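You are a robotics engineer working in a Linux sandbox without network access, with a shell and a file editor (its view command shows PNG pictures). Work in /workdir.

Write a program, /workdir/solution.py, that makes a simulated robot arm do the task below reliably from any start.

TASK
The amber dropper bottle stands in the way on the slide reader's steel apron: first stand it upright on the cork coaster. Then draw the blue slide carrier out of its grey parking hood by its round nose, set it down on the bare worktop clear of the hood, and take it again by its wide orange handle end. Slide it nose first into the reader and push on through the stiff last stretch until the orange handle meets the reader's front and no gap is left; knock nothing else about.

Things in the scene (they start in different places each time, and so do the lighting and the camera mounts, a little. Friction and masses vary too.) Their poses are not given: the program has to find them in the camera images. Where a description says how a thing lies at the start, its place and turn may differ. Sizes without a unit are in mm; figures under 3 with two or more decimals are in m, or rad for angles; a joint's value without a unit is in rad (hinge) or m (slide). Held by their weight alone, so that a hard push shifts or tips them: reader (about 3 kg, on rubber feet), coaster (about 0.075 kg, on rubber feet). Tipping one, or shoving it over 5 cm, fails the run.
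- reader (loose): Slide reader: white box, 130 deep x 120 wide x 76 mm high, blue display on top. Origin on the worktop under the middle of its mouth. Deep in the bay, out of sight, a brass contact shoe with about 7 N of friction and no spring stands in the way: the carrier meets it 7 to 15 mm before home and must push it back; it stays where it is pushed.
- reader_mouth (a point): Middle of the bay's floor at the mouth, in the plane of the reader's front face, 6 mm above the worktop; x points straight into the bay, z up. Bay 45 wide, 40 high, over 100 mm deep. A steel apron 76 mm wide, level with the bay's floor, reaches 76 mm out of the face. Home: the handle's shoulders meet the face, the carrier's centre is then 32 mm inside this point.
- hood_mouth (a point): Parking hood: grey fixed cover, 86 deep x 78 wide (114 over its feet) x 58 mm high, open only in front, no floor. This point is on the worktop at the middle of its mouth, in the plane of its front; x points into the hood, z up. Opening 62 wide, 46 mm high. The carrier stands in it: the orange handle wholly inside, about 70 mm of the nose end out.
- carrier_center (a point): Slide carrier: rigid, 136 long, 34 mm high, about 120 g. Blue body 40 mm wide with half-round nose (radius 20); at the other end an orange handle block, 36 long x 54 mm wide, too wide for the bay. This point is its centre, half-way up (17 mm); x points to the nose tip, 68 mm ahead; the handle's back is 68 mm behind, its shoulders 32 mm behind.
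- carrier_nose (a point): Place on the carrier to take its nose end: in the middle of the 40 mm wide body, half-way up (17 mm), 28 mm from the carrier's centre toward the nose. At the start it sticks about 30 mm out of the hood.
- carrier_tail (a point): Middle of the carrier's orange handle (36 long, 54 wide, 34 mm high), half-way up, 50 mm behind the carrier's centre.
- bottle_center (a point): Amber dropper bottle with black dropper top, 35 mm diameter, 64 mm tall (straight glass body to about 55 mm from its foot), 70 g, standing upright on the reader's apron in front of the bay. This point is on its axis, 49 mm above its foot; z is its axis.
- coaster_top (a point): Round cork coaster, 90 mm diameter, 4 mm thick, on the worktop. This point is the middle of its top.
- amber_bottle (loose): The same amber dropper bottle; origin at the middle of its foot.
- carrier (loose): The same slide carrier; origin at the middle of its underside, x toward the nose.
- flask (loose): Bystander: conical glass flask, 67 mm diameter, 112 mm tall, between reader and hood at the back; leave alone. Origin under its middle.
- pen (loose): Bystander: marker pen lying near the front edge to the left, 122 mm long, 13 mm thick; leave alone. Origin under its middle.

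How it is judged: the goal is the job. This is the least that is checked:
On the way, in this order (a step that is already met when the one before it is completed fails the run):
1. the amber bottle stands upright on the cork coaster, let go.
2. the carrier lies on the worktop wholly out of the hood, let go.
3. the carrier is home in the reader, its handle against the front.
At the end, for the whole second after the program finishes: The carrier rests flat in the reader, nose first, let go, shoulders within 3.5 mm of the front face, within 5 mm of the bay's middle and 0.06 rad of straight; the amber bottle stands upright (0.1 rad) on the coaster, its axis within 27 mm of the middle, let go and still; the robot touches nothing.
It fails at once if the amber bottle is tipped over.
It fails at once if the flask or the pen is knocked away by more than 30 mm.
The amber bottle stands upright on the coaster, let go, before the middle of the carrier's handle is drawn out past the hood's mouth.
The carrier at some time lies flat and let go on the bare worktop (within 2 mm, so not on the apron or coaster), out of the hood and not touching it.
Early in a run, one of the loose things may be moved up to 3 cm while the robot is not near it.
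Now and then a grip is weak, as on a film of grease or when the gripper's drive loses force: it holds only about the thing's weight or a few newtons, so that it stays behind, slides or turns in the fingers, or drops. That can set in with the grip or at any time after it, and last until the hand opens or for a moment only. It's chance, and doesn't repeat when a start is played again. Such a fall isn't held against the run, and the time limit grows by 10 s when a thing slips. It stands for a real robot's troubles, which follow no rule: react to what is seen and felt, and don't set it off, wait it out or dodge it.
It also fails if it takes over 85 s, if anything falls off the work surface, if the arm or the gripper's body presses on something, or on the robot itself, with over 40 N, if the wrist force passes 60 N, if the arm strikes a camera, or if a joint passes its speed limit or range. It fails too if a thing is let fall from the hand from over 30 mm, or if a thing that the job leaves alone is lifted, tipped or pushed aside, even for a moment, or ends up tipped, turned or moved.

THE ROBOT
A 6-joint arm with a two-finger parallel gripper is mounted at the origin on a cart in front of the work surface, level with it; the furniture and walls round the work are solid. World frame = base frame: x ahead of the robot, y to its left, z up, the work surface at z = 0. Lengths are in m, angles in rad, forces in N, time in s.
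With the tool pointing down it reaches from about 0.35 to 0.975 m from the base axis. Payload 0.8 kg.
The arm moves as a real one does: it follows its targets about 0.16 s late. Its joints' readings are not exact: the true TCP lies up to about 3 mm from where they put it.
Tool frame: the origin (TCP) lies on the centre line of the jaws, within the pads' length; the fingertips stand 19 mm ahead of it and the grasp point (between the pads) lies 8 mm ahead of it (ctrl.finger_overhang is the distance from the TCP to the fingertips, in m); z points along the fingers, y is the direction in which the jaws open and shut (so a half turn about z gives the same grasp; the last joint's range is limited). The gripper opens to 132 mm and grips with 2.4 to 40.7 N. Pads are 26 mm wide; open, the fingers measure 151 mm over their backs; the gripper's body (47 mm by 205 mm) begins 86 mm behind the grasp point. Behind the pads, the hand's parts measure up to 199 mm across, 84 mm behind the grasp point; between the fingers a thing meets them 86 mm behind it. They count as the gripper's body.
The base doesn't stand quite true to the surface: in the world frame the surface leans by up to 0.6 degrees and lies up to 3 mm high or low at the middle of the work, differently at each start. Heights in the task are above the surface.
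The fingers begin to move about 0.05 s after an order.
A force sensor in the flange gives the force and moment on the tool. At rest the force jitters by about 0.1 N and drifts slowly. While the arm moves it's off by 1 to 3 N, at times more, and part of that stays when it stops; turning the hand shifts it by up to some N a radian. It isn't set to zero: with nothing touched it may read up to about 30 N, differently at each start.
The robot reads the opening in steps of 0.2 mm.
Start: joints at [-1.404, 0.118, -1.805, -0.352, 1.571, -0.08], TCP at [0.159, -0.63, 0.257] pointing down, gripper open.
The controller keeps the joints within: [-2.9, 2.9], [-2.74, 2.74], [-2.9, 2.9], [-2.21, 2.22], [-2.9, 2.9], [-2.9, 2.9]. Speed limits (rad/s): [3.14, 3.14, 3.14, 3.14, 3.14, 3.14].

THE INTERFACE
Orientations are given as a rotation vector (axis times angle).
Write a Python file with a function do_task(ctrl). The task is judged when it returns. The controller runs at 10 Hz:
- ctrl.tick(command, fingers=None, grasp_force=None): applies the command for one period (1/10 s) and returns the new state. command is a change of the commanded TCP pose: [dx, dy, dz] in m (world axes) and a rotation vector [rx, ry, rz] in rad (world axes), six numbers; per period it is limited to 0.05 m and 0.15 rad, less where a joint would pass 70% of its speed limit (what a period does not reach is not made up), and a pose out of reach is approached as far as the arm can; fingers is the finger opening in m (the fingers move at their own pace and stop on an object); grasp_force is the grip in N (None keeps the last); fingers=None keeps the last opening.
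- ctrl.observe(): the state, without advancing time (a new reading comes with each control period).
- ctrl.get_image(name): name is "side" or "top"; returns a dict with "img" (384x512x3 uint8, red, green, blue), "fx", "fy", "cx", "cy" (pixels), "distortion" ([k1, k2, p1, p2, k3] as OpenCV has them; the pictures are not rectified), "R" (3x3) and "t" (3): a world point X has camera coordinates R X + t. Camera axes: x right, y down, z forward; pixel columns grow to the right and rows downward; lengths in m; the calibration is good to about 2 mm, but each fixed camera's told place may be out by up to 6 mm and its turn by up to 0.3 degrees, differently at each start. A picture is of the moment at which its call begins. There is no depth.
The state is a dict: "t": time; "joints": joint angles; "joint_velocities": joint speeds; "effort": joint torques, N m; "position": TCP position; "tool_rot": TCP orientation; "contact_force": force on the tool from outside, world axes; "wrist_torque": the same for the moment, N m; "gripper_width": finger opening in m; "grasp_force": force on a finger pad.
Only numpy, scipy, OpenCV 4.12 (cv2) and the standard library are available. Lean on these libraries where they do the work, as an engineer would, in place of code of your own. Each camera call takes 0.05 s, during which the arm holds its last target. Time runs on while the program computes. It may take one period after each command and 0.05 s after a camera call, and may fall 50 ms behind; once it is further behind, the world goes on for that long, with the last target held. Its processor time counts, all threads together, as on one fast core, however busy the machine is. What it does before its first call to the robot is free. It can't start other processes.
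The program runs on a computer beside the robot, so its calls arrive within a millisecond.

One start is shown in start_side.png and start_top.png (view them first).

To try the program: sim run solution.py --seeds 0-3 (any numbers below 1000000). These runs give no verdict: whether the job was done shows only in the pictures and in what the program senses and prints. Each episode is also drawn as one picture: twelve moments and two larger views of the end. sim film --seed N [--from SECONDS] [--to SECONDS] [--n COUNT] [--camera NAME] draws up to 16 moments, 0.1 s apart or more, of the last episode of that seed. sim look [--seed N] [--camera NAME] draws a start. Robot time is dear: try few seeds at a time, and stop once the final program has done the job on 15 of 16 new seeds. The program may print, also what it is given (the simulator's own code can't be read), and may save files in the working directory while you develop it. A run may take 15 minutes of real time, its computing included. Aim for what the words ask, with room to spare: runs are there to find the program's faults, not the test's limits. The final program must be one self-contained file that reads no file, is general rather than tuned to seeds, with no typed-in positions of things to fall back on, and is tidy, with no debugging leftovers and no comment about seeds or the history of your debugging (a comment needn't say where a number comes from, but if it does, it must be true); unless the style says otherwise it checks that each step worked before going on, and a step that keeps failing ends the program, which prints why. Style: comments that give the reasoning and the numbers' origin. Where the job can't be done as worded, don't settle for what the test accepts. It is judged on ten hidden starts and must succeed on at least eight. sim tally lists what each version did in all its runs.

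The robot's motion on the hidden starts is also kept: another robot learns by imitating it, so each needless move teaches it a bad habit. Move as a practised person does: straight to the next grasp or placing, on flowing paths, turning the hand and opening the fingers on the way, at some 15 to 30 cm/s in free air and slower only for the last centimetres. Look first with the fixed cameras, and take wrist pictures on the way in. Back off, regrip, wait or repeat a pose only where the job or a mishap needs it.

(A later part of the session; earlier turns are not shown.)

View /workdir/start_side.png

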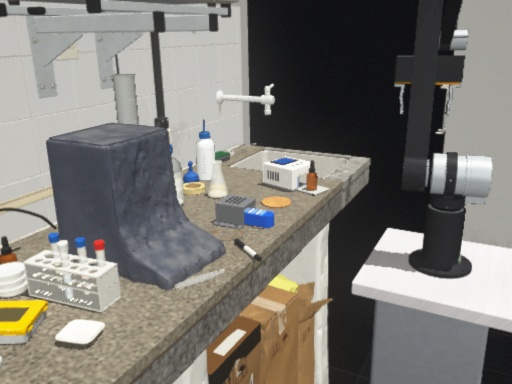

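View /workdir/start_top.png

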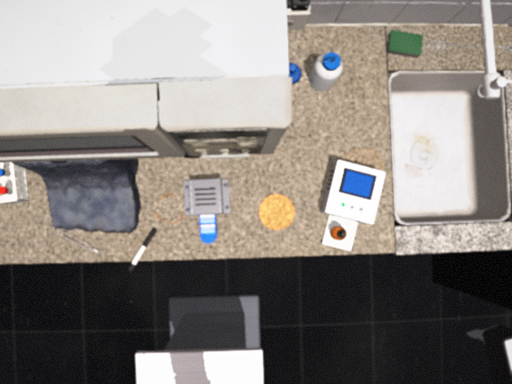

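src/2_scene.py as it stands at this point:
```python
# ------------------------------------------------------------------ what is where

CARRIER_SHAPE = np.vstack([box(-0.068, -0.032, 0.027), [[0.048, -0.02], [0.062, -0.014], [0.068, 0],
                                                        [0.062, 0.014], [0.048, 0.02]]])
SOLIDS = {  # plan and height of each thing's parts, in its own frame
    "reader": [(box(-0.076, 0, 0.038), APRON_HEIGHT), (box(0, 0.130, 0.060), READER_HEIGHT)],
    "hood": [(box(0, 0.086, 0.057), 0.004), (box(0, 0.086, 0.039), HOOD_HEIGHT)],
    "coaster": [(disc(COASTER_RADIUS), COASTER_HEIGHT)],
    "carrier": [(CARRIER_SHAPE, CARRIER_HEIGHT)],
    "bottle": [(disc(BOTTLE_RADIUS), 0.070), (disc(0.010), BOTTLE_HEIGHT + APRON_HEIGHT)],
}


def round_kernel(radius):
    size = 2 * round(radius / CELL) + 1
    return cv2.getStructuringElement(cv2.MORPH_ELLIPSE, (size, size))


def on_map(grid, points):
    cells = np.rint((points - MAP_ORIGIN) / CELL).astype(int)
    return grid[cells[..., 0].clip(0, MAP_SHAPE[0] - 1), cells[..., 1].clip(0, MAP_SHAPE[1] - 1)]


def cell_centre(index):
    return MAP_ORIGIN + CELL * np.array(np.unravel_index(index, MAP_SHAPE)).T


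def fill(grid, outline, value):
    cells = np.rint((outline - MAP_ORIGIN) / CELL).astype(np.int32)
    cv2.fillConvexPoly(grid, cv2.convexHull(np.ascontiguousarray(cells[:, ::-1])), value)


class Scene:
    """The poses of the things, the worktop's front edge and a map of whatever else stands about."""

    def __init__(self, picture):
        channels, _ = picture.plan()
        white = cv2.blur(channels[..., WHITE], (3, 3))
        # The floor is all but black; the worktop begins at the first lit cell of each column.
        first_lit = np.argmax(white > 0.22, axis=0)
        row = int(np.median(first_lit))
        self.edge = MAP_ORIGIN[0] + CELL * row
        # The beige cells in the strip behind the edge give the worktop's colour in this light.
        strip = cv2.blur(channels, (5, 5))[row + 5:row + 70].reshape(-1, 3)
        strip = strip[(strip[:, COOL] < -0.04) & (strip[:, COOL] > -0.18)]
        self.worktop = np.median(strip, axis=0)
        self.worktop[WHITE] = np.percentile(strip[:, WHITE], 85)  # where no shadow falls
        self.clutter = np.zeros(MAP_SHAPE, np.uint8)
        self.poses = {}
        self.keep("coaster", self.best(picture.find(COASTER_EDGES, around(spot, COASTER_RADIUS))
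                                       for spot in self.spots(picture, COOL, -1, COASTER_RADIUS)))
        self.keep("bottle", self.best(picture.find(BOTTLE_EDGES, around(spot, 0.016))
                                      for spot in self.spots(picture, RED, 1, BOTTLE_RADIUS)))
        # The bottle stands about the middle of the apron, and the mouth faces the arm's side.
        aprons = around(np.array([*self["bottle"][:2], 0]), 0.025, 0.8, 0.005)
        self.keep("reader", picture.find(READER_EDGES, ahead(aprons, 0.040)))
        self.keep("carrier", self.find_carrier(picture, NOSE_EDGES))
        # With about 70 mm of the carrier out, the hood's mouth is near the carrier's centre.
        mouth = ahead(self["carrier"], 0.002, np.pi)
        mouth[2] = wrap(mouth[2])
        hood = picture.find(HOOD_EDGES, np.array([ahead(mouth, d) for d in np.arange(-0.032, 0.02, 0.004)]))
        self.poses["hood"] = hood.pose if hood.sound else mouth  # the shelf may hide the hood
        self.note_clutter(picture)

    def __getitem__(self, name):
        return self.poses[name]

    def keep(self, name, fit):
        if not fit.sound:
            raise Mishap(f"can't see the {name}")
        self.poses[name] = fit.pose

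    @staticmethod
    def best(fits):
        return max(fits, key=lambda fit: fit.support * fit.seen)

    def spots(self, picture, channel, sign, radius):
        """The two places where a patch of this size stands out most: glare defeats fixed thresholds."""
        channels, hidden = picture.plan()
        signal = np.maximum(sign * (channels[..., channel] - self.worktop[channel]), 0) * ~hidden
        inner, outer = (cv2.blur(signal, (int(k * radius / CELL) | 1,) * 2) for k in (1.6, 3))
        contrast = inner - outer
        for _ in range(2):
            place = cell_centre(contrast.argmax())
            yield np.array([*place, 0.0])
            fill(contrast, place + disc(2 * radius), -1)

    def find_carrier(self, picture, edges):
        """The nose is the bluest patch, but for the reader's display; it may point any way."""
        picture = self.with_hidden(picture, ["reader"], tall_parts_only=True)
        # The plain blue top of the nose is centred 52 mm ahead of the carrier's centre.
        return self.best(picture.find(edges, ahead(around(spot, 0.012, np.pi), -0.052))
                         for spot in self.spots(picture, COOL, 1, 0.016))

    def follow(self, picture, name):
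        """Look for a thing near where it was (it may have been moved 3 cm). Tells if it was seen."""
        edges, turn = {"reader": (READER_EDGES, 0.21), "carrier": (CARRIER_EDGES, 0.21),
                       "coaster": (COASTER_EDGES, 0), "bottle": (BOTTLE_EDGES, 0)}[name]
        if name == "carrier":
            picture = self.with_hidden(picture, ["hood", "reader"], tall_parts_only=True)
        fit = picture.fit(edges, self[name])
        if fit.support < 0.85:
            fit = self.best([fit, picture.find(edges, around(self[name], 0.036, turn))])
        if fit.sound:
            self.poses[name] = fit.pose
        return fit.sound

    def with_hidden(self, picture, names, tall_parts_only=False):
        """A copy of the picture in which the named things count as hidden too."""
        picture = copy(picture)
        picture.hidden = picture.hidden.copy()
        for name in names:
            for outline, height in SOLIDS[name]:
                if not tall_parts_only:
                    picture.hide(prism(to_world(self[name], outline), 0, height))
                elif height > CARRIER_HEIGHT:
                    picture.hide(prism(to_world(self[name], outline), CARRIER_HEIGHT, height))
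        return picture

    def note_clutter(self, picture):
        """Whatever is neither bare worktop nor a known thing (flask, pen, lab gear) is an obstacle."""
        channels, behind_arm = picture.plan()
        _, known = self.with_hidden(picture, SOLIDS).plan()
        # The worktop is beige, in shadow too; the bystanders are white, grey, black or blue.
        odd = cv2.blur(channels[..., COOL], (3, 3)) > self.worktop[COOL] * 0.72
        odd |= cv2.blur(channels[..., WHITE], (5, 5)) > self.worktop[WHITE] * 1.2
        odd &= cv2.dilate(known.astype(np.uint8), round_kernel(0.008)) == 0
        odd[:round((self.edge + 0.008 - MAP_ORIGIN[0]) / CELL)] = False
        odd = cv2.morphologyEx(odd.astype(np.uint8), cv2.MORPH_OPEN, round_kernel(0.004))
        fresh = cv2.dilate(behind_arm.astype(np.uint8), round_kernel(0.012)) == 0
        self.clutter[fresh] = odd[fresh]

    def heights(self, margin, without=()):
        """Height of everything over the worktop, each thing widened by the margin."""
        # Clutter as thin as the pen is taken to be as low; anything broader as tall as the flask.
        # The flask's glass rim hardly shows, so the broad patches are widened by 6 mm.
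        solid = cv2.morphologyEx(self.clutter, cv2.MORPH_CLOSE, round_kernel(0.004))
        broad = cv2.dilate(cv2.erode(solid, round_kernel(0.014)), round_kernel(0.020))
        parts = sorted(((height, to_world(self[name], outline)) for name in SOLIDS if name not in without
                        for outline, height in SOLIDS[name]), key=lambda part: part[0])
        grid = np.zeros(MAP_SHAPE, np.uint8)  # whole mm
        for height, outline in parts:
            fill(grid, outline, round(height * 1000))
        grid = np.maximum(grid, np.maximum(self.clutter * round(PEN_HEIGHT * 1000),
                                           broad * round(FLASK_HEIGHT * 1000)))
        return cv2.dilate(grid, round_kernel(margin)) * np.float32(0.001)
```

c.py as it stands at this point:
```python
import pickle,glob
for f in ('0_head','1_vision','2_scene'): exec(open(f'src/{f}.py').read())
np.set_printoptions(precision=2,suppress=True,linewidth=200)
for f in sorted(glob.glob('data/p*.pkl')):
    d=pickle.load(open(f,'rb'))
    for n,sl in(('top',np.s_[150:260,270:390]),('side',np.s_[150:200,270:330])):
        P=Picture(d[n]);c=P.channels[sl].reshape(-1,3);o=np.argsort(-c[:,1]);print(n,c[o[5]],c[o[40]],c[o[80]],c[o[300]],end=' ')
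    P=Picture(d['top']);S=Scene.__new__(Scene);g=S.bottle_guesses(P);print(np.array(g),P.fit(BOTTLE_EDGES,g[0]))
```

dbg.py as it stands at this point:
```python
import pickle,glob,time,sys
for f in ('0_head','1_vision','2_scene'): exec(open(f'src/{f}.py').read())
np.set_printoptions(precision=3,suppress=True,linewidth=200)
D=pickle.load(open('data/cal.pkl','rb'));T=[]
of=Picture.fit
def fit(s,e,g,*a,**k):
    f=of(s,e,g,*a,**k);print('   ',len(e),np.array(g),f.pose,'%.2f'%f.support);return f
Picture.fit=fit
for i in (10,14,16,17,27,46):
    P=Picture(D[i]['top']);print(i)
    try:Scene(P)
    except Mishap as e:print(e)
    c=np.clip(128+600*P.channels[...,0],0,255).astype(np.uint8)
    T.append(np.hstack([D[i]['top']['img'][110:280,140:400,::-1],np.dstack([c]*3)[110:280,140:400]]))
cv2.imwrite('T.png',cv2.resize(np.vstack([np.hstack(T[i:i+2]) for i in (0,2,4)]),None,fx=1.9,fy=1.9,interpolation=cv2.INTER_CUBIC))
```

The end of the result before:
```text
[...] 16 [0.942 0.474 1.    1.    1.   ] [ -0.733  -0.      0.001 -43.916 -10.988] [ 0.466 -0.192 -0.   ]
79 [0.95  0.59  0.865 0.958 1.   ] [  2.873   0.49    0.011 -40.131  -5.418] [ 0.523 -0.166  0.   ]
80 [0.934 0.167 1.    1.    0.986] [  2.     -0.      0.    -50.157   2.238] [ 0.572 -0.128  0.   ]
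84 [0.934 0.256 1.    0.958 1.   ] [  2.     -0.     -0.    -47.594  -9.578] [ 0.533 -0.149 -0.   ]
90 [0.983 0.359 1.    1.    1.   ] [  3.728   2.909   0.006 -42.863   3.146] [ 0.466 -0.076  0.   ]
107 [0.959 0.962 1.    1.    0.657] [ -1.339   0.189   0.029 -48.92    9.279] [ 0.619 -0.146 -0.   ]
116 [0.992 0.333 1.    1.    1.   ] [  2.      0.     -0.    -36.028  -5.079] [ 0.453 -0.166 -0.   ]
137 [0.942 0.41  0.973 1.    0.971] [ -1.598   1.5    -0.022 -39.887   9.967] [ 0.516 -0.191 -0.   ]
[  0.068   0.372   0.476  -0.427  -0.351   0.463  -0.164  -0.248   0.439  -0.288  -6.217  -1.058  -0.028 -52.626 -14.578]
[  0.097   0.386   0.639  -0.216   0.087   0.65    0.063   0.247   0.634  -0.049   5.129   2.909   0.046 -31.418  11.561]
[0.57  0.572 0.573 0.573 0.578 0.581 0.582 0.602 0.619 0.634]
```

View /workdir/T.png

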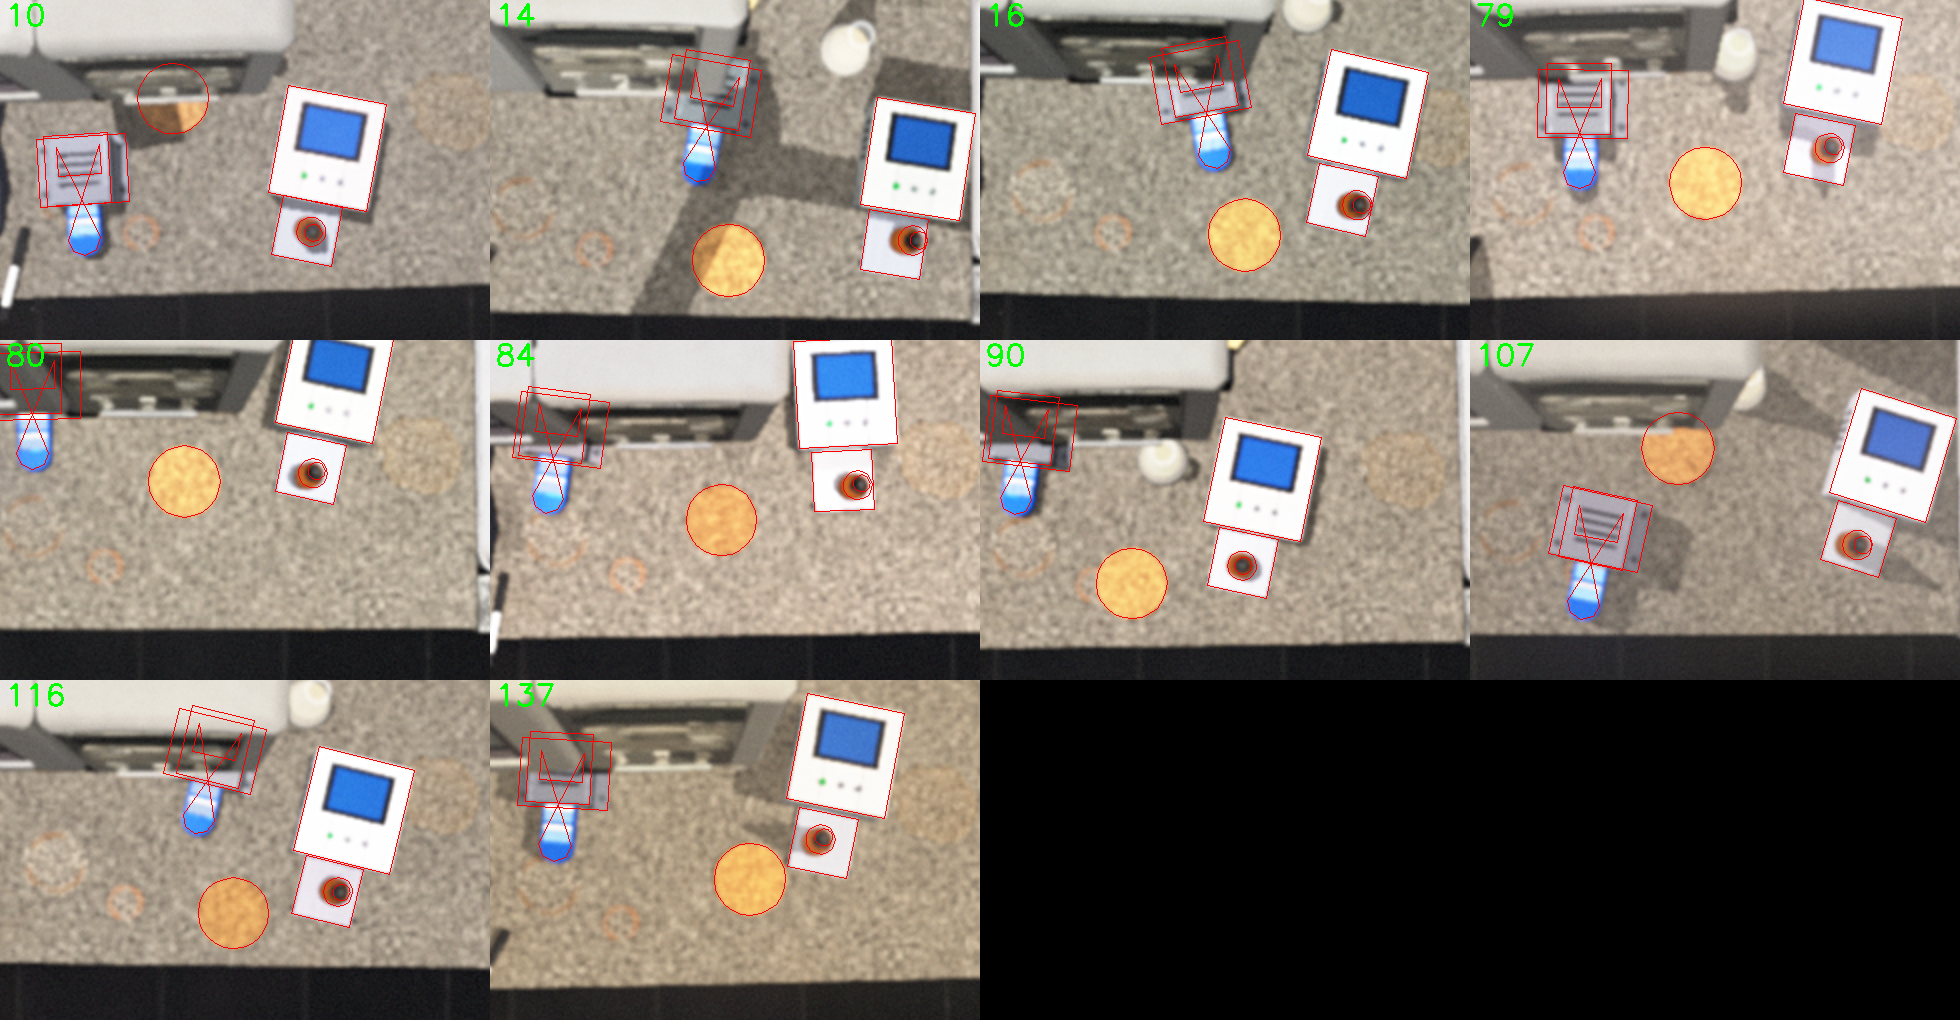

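```bash
cd /workdir; python3 - <<'E'
p='src/2_scene.py';s=open(p).read()
s=s.replace('''        self.poses["hood"] = hood.pose if hood.sound else mouth  # the shelf may hide the hood''','''        # Where the shelf hides most of the hood, the carrier is the better guide.
        self.poses["hood"] = hood.pose if hood.support > 0.55 else mouth''')
open(p,'w').write(s)
E
cat > src/3_plan.py <<'E'
# ------------------------------------------------------------------ routes

# Heights of the TCP over the foot of what it holds. The bottle is held low, on its straight glass,
# so that it stays upright between the pads even if it slides; the carrier high enough for the
# hand's body to clear the dropper and the flask.
BOTTLE_HOLD, CARRIER_HOLD = 0.033 + GRASP_AHEAD, 0.023 + GRASP_AHEAD
# Places along the carrier. The handle is held 2 mm behind its middle: the pads then end 7 mm
# short of the shoulders, and so of the reader's front.
NOSE, HANDLE = 0.028, -0.052
OPEN_BOTTLE, OPEN_NOSE, OPEN_HANDLE = 0.070, 0.068, 0.072
MARGIN, HEADROOM = 0.010, 0.013  # kept beside and above things in passing
DRAW_CLEAR = 0.014               # handle's back to the hood: more than MARGIN, so no lift is forced
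TURN_LENGTH = 0.2                # a radian of turn counts as this much travel
YAW_LIMIT = 2.86                 # joint 6 ends at 2.9


def hand_points(opening, x=0.0):
    """Points on the undersides of the fingers and of the hand's body, heights from the TCP."""
    fingers = [(x + dx, side * (opening / 2 + dy), -TIPS_AHEAD)
               for dx in (-0.013, 0.013) for dy in (0, FINGER_THICKNESS) for side in (-1, 1)]
    palm = [(x + dx, y, PALM_BEHIND) for dx in (-0.0235, 0.0235) for y in np.linspace(-0.1025, 0.1025, 8)]
    return np.array(fingers + palm)


CARRIER_POINTS = np.array([(x, side * y, -CARRIER_HOLD) for side in (-1, 1) for x, y in (
    (-0.068, 0.009), (-0.068, 0.027), (-0.050, 0.027), (-0.032, 0.027), (-0.008, 0.02), (0.02, 0.02),
    (0.048, 0.02), (0.066, 0.009))])


class Load(NamedTuple):
    """The hand with what it holds, in the held thing's frame."""
    points: np.ndarray
    grip: float = 0.0       # where along that frame's x the TCP is
    lift_cost: float = 0.5  # travel worth spending to save a unit of height
    can_fall: bool = False


def carrier_load(grip):
    width = BODY_WIDTH if grip > 0 else HANDLE_WIDTH
    return Load(np.vstack([hand_points(width, grip), CARRIER_POINTS]), grip, 4.0, True)


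BOTTLE_LOAD = Load(np.vstack([hand_points(2 * BOTTLE_RADIUS),
                              np.c_[disc(BOTTLE_RADIUS, 8), np.full(8, -BOTTLE_HOLD)]]), 0.0, 4.0, True)


def joint_6(hand_poses):
    """Joint 6 for poses (x, y, yaw) of the hand pointing down."""
    x, y, yaw = np.moveaxis(np.asarray(hand_poses), -1, 0)
    return np.arctan2(y, x) - np.arcsin(SHOULDER_OFFSET / np.hypot(x, y)) - yaw


def half_turns_for(grasps, near_yaw):
    """The half turns to add to a run of grasp poses to keep joint 6 in range, or None."""
    options = [k * np.pi for k in range(-3, 4) if np.all(np.abs(joint_6(grasps) - k * np.pi) < YAW_LIMIT)]
    return min(options, key=lambda turn: abs(grasps[0][2] + turn - near_yaw), default=None)


def lowest_tcp(heights, points, poses):
    """How low the TCP can be at each pose before one of the points meets something."""
    poses = poses[..., None, :].astype(np.float32)
    under = on_map(heights, turned(points[:, :2].astype(np.float32), poses[..., 2]) + poses[..., :2])
    return (under - points[:, 2].astype(np.float32)).max(-1)


def route_options(start, goal, count):
    """Ways between poses (or lists of them): straight or bowed, turning early, evenly or late."""
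    bow, first, last = np.array([(bow, *window) for bow in (0, -0.025, 0.025, -0.05, 0.05, -0.085, 0.085)
                                 for window in ((0, 1), (0, 0.55), (0.45, 1))]).T[..., None]
    start, goal = (np.asarray(pose, float)[..., None, None, :] for pose in (start, goal))
    u, span = np.linspace(0, 1, count), goal - start
    sideways = heading(np.arctan2(span[..., 1], span[..., 0]) + np.pi / 2)
    places = start[..., :2] + u[:, None] * span[..., :2] + (4 * bow * u * (1 - u))[..., None] * sideways
    yaws = start[..., 2] + span[..., 2] * np.clip((u - first) / (last - first), 0, 1)
    return np.concatenate([places, yaws[..., None]], -1)


def route_costs(routes, load, heights, edge):
    """Length, plus the height needed, plus any carrying over the floor or too near the base."""
    hands = ahead(routes, load.grip)
    steps = np.diff(hands, axis=-2) * [1, 1, TURN_LENGTH]
    needed = lowest_tcp(heights, load.points, routes)
    cost = np.linalg.norm(steps, axis=-1).sum(-1) + load.lift_cost * (needed.max(-1) + needed.mean(-1)) / 2
    cost += 30 * np.maximum(INNER_REACH - np.hypot(hands[..., 0], hands[..., 1]), 0).max(-1)
    if load.can_fall:  # a thing dropped off the worktop is lost
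        cost += 25 * np.maximum(edge + 0.025 - routes[..., 0], 0).mean(-1)
    return cost


def plan_route(start, goal, load, heights, edge):
    """Waypoints between two hand poses: up, over what is in the way and no higher, and down."""
    ends = [ahead(flat(hand), -load.grip) for hand in (start, goal)]
    best = np.argmin(route_costs(route_options(*ends, 20), load, heights, edge))
    route = route_options(*ends, 70)[best]
    needed = maximum_filter1d(lowest_tcp(heights, load.points, route), 3) + HEADROOM
    needed[[0, -1]] = np.maximum(needed[[0, -1]], [start[2], goal[2]])
    # The height follows a string pulled tight over the obstacles.
    index = np.arange(len(route))
    corners = np.sort(ConvexHull(np.r_[np.c_[index, needed], [[0, -1], [index[-1], -1]]]).vertices)[:-2]
    z = np.interp(index, corners, needed[corners])
    return np.vstack([start, np.insert(ahead(route, load.grip), 2, z, axis=1), goal])


def drawn_out(scene, carrier):
    """The carrier's pose once it is drawn along the hood's axis until the handle is clear."""
    hood = scene["hood"]
    depth = to_local(hood, carrier[:2])[0] + CARRIER_HALF_LENGTH + DRAW_CLEAR
    return carrier - [*(max(depth, 0) * heading(hood[2])), 0]


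def before_bay(scene):
    """The carrier's pose on the bay's axis with its nose just outside MARGIN from the front."""
    return ahead(scene["reader"], -CARRIER_HALF_LENGTH - MARGIN - 0.005)


def bottle_spot(scene):
    """The coaster's middle, or up to 16 mm off it (27 are allowed) if that frees the carrier's way out."""
    spots = around(scene["coaster"], 0.015, step=0.003)[:, :2]
    x, y = to_local(drawn_out(scene, scene["carrier"]), spots).T
    # The way is as wide as the open fingers up to the grip, and then ends with the round nose.
    gap = np.minimum(np.hypot(np.maximum(x - 0.048, 0), y) - 0.020,
                     np.hypot(np.maximum(x - NOSE - 0.013, 0), np.maximum(np.abs(y) - 0.044, 0)))
    return spots[np.argmax(np.minimum(gap - BOTTLE_RADIUS, 0.018))]


def choose_rest(scene, start, half_turns):
    """Where to set the carrier down between its two grips, for the shortest and lowest carrying."""
    goal = before_bay(scene)
    # In all the carrier turns by about half a turn. Clockwise, joint 6 mostly has the range for it.
    goal[2] = start[2] - (start[2] - goal[2] + 0.8) % (2 * np.pi) + 0.8
    yaws = np.pi / 8 * np.arange(np.ceil(goal[2] * 8 / np.pi), np.floor(start[2] * 8 / np.pi) + 1)
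    rests = np.stack(np.meshgrid(scene.edge + np.arange(0.033, 0.22, 0.010), np.arange(-0.48, 0.16, 0.015),
                                 yaws if len(yaws) else [start[2]]), -1).reshape(-1, 3)
    rests = rests[np.abs(joint_6(ahead(rests, NOSE)) - half_turns) < YAW_LIMIT]
    heights = scene.heights(MARGIN, without=["carrier"])
    rests = rests[on_map(heights, rests[:, :2]) == 0]
    # It must lie wholly on bare worktop, with room for the open hand to slide from nose to handle.
    nearest_x = (turned(CARRIER_SHAPE, rests[:, None, 2])[..., 0] + rests[:, :1]).min(1)
    rests = rests[(nearest_x > scene.edge + 0.004)
                  & (lowest_tcp(heights, CARRIER_POINTS, rests) < CARRIER_HOLD + 0.001)]
    sliding_hand = np.vstack([hand_points(OPEN_HANDLE, x) for x in (NOSE, (NOSE + HANDLE) / 2, HANDLE)])
    rests = rests[lowest_tcp(scene.heights(0.006, without=["carrier"]), sliding_hand, rests) < CARRIER_HOLD - 0.005]
    if not len(rests):
        raise GiveUp("there is no room on the worktop to set the carrier down")
    # Routing is the dear part, so only a spread of the places with the least detour is routed.
    detour = sum(np.linalg.norm((rests - end) * [1, 1, TURN_LENGTH], axis=1) for end in (start, goal))
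    rests = rests[np.argsort(detour)][np.unique((len(rests) * np.linspace(0, 0.9, 50) ** 2).astype(int))]
    there = route_costs(route_options(start, rests, 12), carrier_load(NOSE), heights, scene.edge)
    onward = route_costs(route_options(rests, goal, 12), carrier_load(HANDLE), heights, scene.edge)
    return rests[np.argmin(there.min(1) + onward.min(1))]


E
cat > tp.py <<'E'
import pickle,glob,time,sys
for f in ('0_head','1_vision','2_scene','3_plan'): exec(open(f'src/{f}.py').read())
np.set_printoptions(precision=3,suppress=True,linewidth=200)
T=[];A=[]
for i,d in enumerate(pickle.load(open('data/cal.pkl','rb'))):
    P=Picture(d['top']);S=Scene(P)
    sp=bottle_spot(S);b0=S['bottle']
    rb=plan_route(at_height([*b0[:2],S['reader'][2]],.047),at_height([*sp,S['reader'][2]],.05),BOTTLE_LOAD,S.heights(MARGIN,['bottle']),S.edge)
    S.poses['bottle']=np.r_[sp,0]
    c=S['carrier'].copy();c[2]=c[2]%(2*np.pi);st=drawn_out(S,c);t=time.process_time()
    try:r=choose_rest(S,st,-np.pi)
    except GiveUp as e:print(i,e);continue
    t=time.process_time()-t;H=S.heights(MARGIN,['carrier']);g=before_bay(S)
    r1=plan_route(at_height(ahead(st,NOSE),.036),at_height(ahead(r,NOSE),.035),carrier_load(NOSE),H,S.edge)
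    r2=plan_route(at_height(ahead(r,HANDLE),.031),at_height(ahead(g,HANDLE),.045),carrier_load(HANDLE),H,S.edge)
    k=half_turns_for(np.array([ahead(r,HANDLE),ahead(g,HANDLE),ahead(S['reader'],-.02)]),r[2]-np.pi)
    A.append([t,rb[:,2].max()-BOTTLE_HOLD,r1[:,2].max()-CARRIER_HOLD,r2[:,2].max()-CARRIER_HOLD,np.nan if k is None else k,np.linalg.norm(sp-S['coaster'][:2]),ahead(flat(r1),-NOSE)[:,0].min()-S.edge,ahead(flat(r2),-HANDLE)[:,0].min()-S.edge])
    o=cv2.applyColorMap((S.heights(.002,['carrier'])*2200).astype(np.uint8),cv2.COLORMAP_BONE)
    px=lambda p:((p-MAP_ORIGIN)/CELL)[...,::-1].round().astype(np.int32)
    o[int((S.edge-.25)/CELL)]=255
    for R,gp,col in((r1,NOSE,(0,255,0)),(r2,HANDLE,(0,160,255))):
        for h in R[1::10]:cv2.polylines(o,[cv2.convexHull(px(to_world(ahead(flat(h),-gp),CARRIER_SHAPE)))],True,col)
    cv2.polylines(o,[cv2.convexHull(px(to_world(r,CARRIER_SHAPE)))],True,(0,0,255),2)
    T.append(cv2.putText(o[::-1,::-1][50:260,50:420].copy(),'%d: %.0f %.0f %.0f k%s'%(i,*np.array(A[-1][1:4])*1e3,k and round(k)),(5,15),0,.5,(0,0,255),2))
A=np.array(A);print(np.percentile(A,[0,10,25,50,75,90,100],axis=0),np.unique(A[:,4],return_counts=True))
cv2.imwrite('T.png',np.vstack([np.hstack(T[i:i+5]) for i in range(0,40,5)]))
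E
python3 tp.py
```

View /workdir/T.png

```text
65 there is no room on the worktop to set the carrier down
[[ 0.01   0.019  0.013  0.019    nan  0.    -0.003  0.01 ]
 [ 0.024  0.019  0.013  0.019    nan  0.     0.009  0.021]
 [ 0.029  0.019  0.013  0.019    nan  0.     0.017  0.03 ]
 [ 0.033  0.019  0.018  0.019    nan  0.     0.026  0.043]
 [ 0.034  0.019  0.071  0.019    nan  0.     0.033  0.063]
 [ 0.035  0.019  0.083  0.119    nan  0.     0.053  0.088]
 [ 0.041  0.019  0.119  0.119    nan  0.016  0.147  0.133]] (array([-3.142,  0.   ,    nan]), array([133,  13,   1]))
```

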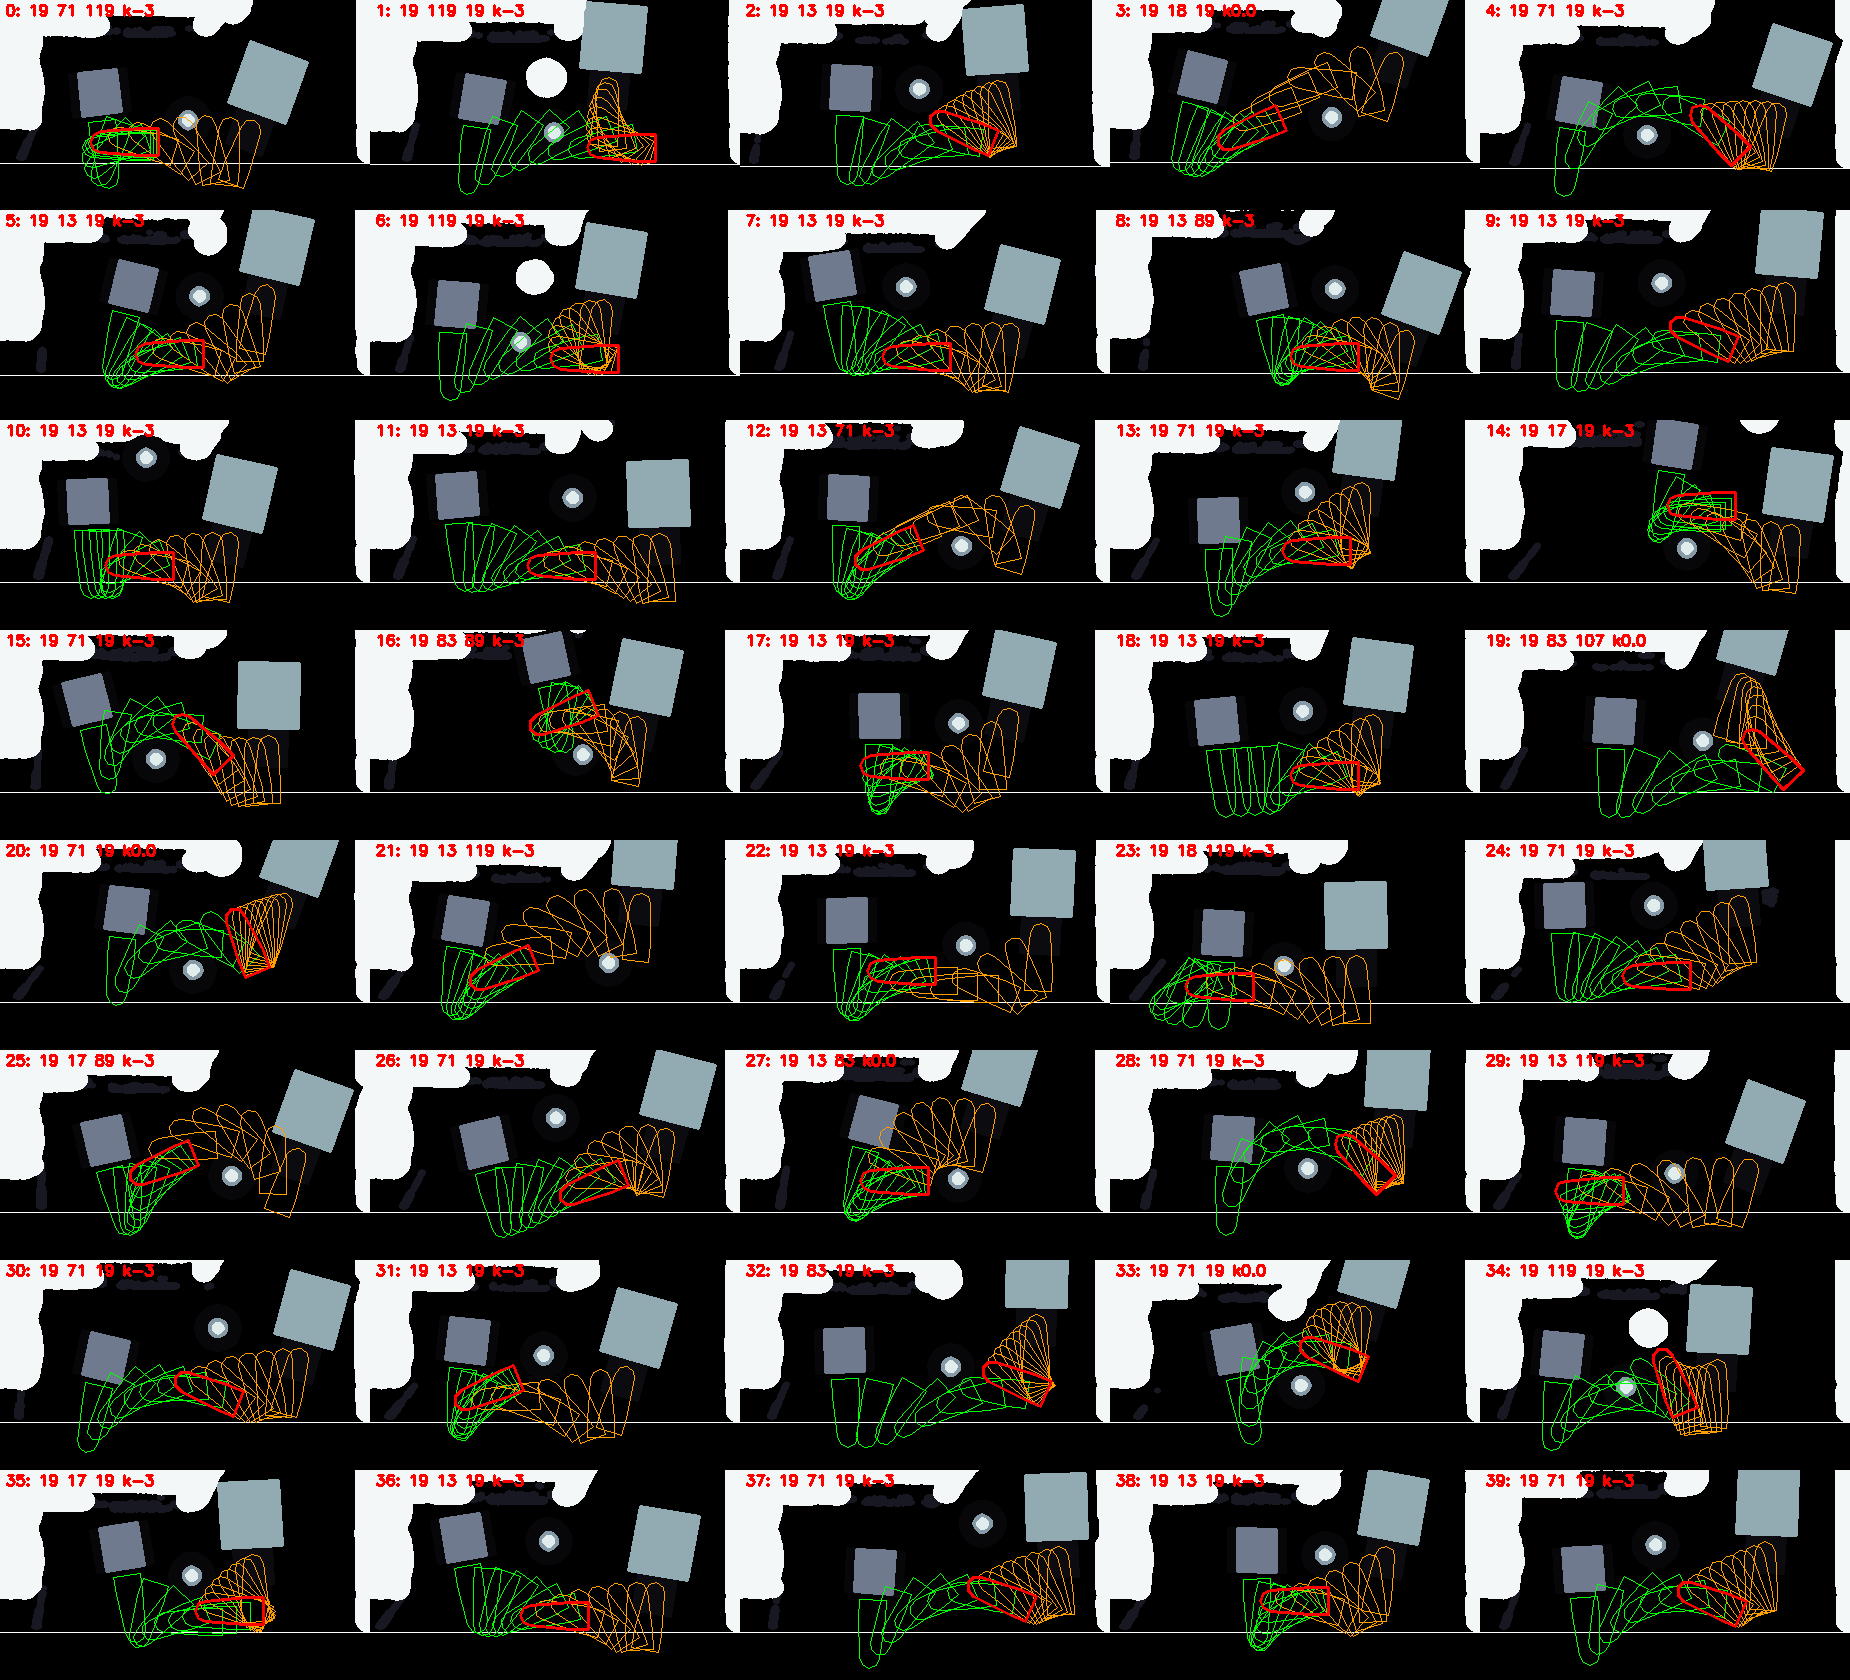

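```bash
cd /workdir; python3 - <<'E'
p='src/3_plan.py';s=open(p).read()
s=s.replace('''    best = np.argmin(route_costs(route_options(*ends, 20), load, heights, edge))
    route = route_options(*ends, 70)[best]
''','''    routes = route_options(*ends, ROUTE_POINTS)
    route = routes[np.argmin(route_costs(routes, load, heights, edge))]
''').replace("YAW_LIMIT = 2.86 ","ROUTE_POINTS = 56                # under 10 mm apart on the longest routes\nYAW_LIMIT = 2.86 ")
a=s.index("    there = route_costs(")
s=s[:a]+'''    # A coarse pass keeps the best eight, and a fine one picks among those.
    for count, keep in ((12, 8), (ROUTE_POINTS, 1)):
        there = route_costs(route_options(start, rests, count), carrier_load(NOSE), heights, scene.edge)
        onward = route_costs(route_options(rests, goal, count), carrier_load(HANDLE), heights, scene.edge)
        rests = rests[np.argsort(there.min(1) + onward.min(1))[:keep]]
    return rests[0]


'''
s=s.replace('''    heights = scene.heights(MARGIN, without=["carrier"])
    rests = rests[on_map''','''    # Joint 6 must also have the range for the second carry, with the hand either way round.
    first, last = joint_6(ahead(rests, HANDLE)), joint_6(ahead(goal, HANDLE + INSERTION))
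    rests = rests[np.any([np.maximum(abs(first + k), abs(last + k)) < YAW_LIMIT - 0.03
                          for k in np.pi * np.arange(-3, 4)], axis=0)]
    heights = scene.heights(MARGIN, without=["carrier"])
    rests = rests[on_map''')
s=s.replace('''    return ahead(scene["reader"], -CARRIER_HALF_LENGTH - MARGIN - 0.005)''','''    return ahead(scene["reader"], HOME_DEPTH - INSERTION)''').replace('''"""The carrier's pose on the bay's axis with its nose just outside MARGIN from the front."""''','''"""The carrier's pose on the bay's axis, ready to slide in."""''')
s=s.replace("TURN_LENGTH = 0.2 ","INSERTION = 0.115                # the slide home, begun with the nose 15 mm before the front\nTURN_LENGTH = 0.2 ")
open(p,'w').write(s)
E
python3 tp.py; python3 - <<'E'
import pickle
for f in ('0_head','1_vision','2_scene','3_plan'): exec(open(f'src/{f}.py').read())
d=pickle.load(open('data/cal.pkl','rb'))[65];P=Picture(d['top']);S=Scene(P);H=S.heights(.002);print(S.worktop,S.edge)
P.channels=d['top']['img'][...,::-1].copy()
cv2.imwrite('S.png',cv2.resize(np.hstack([P.plan()[0][::-1,::-1],cv2.applyColorMap((H*2200).astype(np.uint8),cv2.COLORMAP_TURBO)[::-1,::-1]]),None,fx=1.6,fy=1.6))
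E
```

View /workdir/S.png

```text
65 there is no room on the worktop to set the carrier down
[[ 0.027  0.019  0.013  0.019 -3.142  0.    -0.003  0.01 ]
 [ 0.041  0.019  0.013  0.019 -3.142  0.     0.009  0.022]
 [ 0.047  0.019  0.013  0.019 -3.142  0.     0.017  0.032]
 [ 0.05   0.019  0.017  0.019 -3.142  0.     0.026  0.043]
 [ 0.053  0.019  0.071  0.019 -3.142  0.     0.033  0.063]
 [ 0.055  0.019  0.071  0.112 -3.142  0.     0.054  0.083]
 [ 0.066  0.019  0.125  0.119  0.     0.016  0.147  0.163]] (array([-3.142,  0.   ]), array([133,  14]))
[-0.05728515  0.02194202  0.6074718 ] 0.384
```

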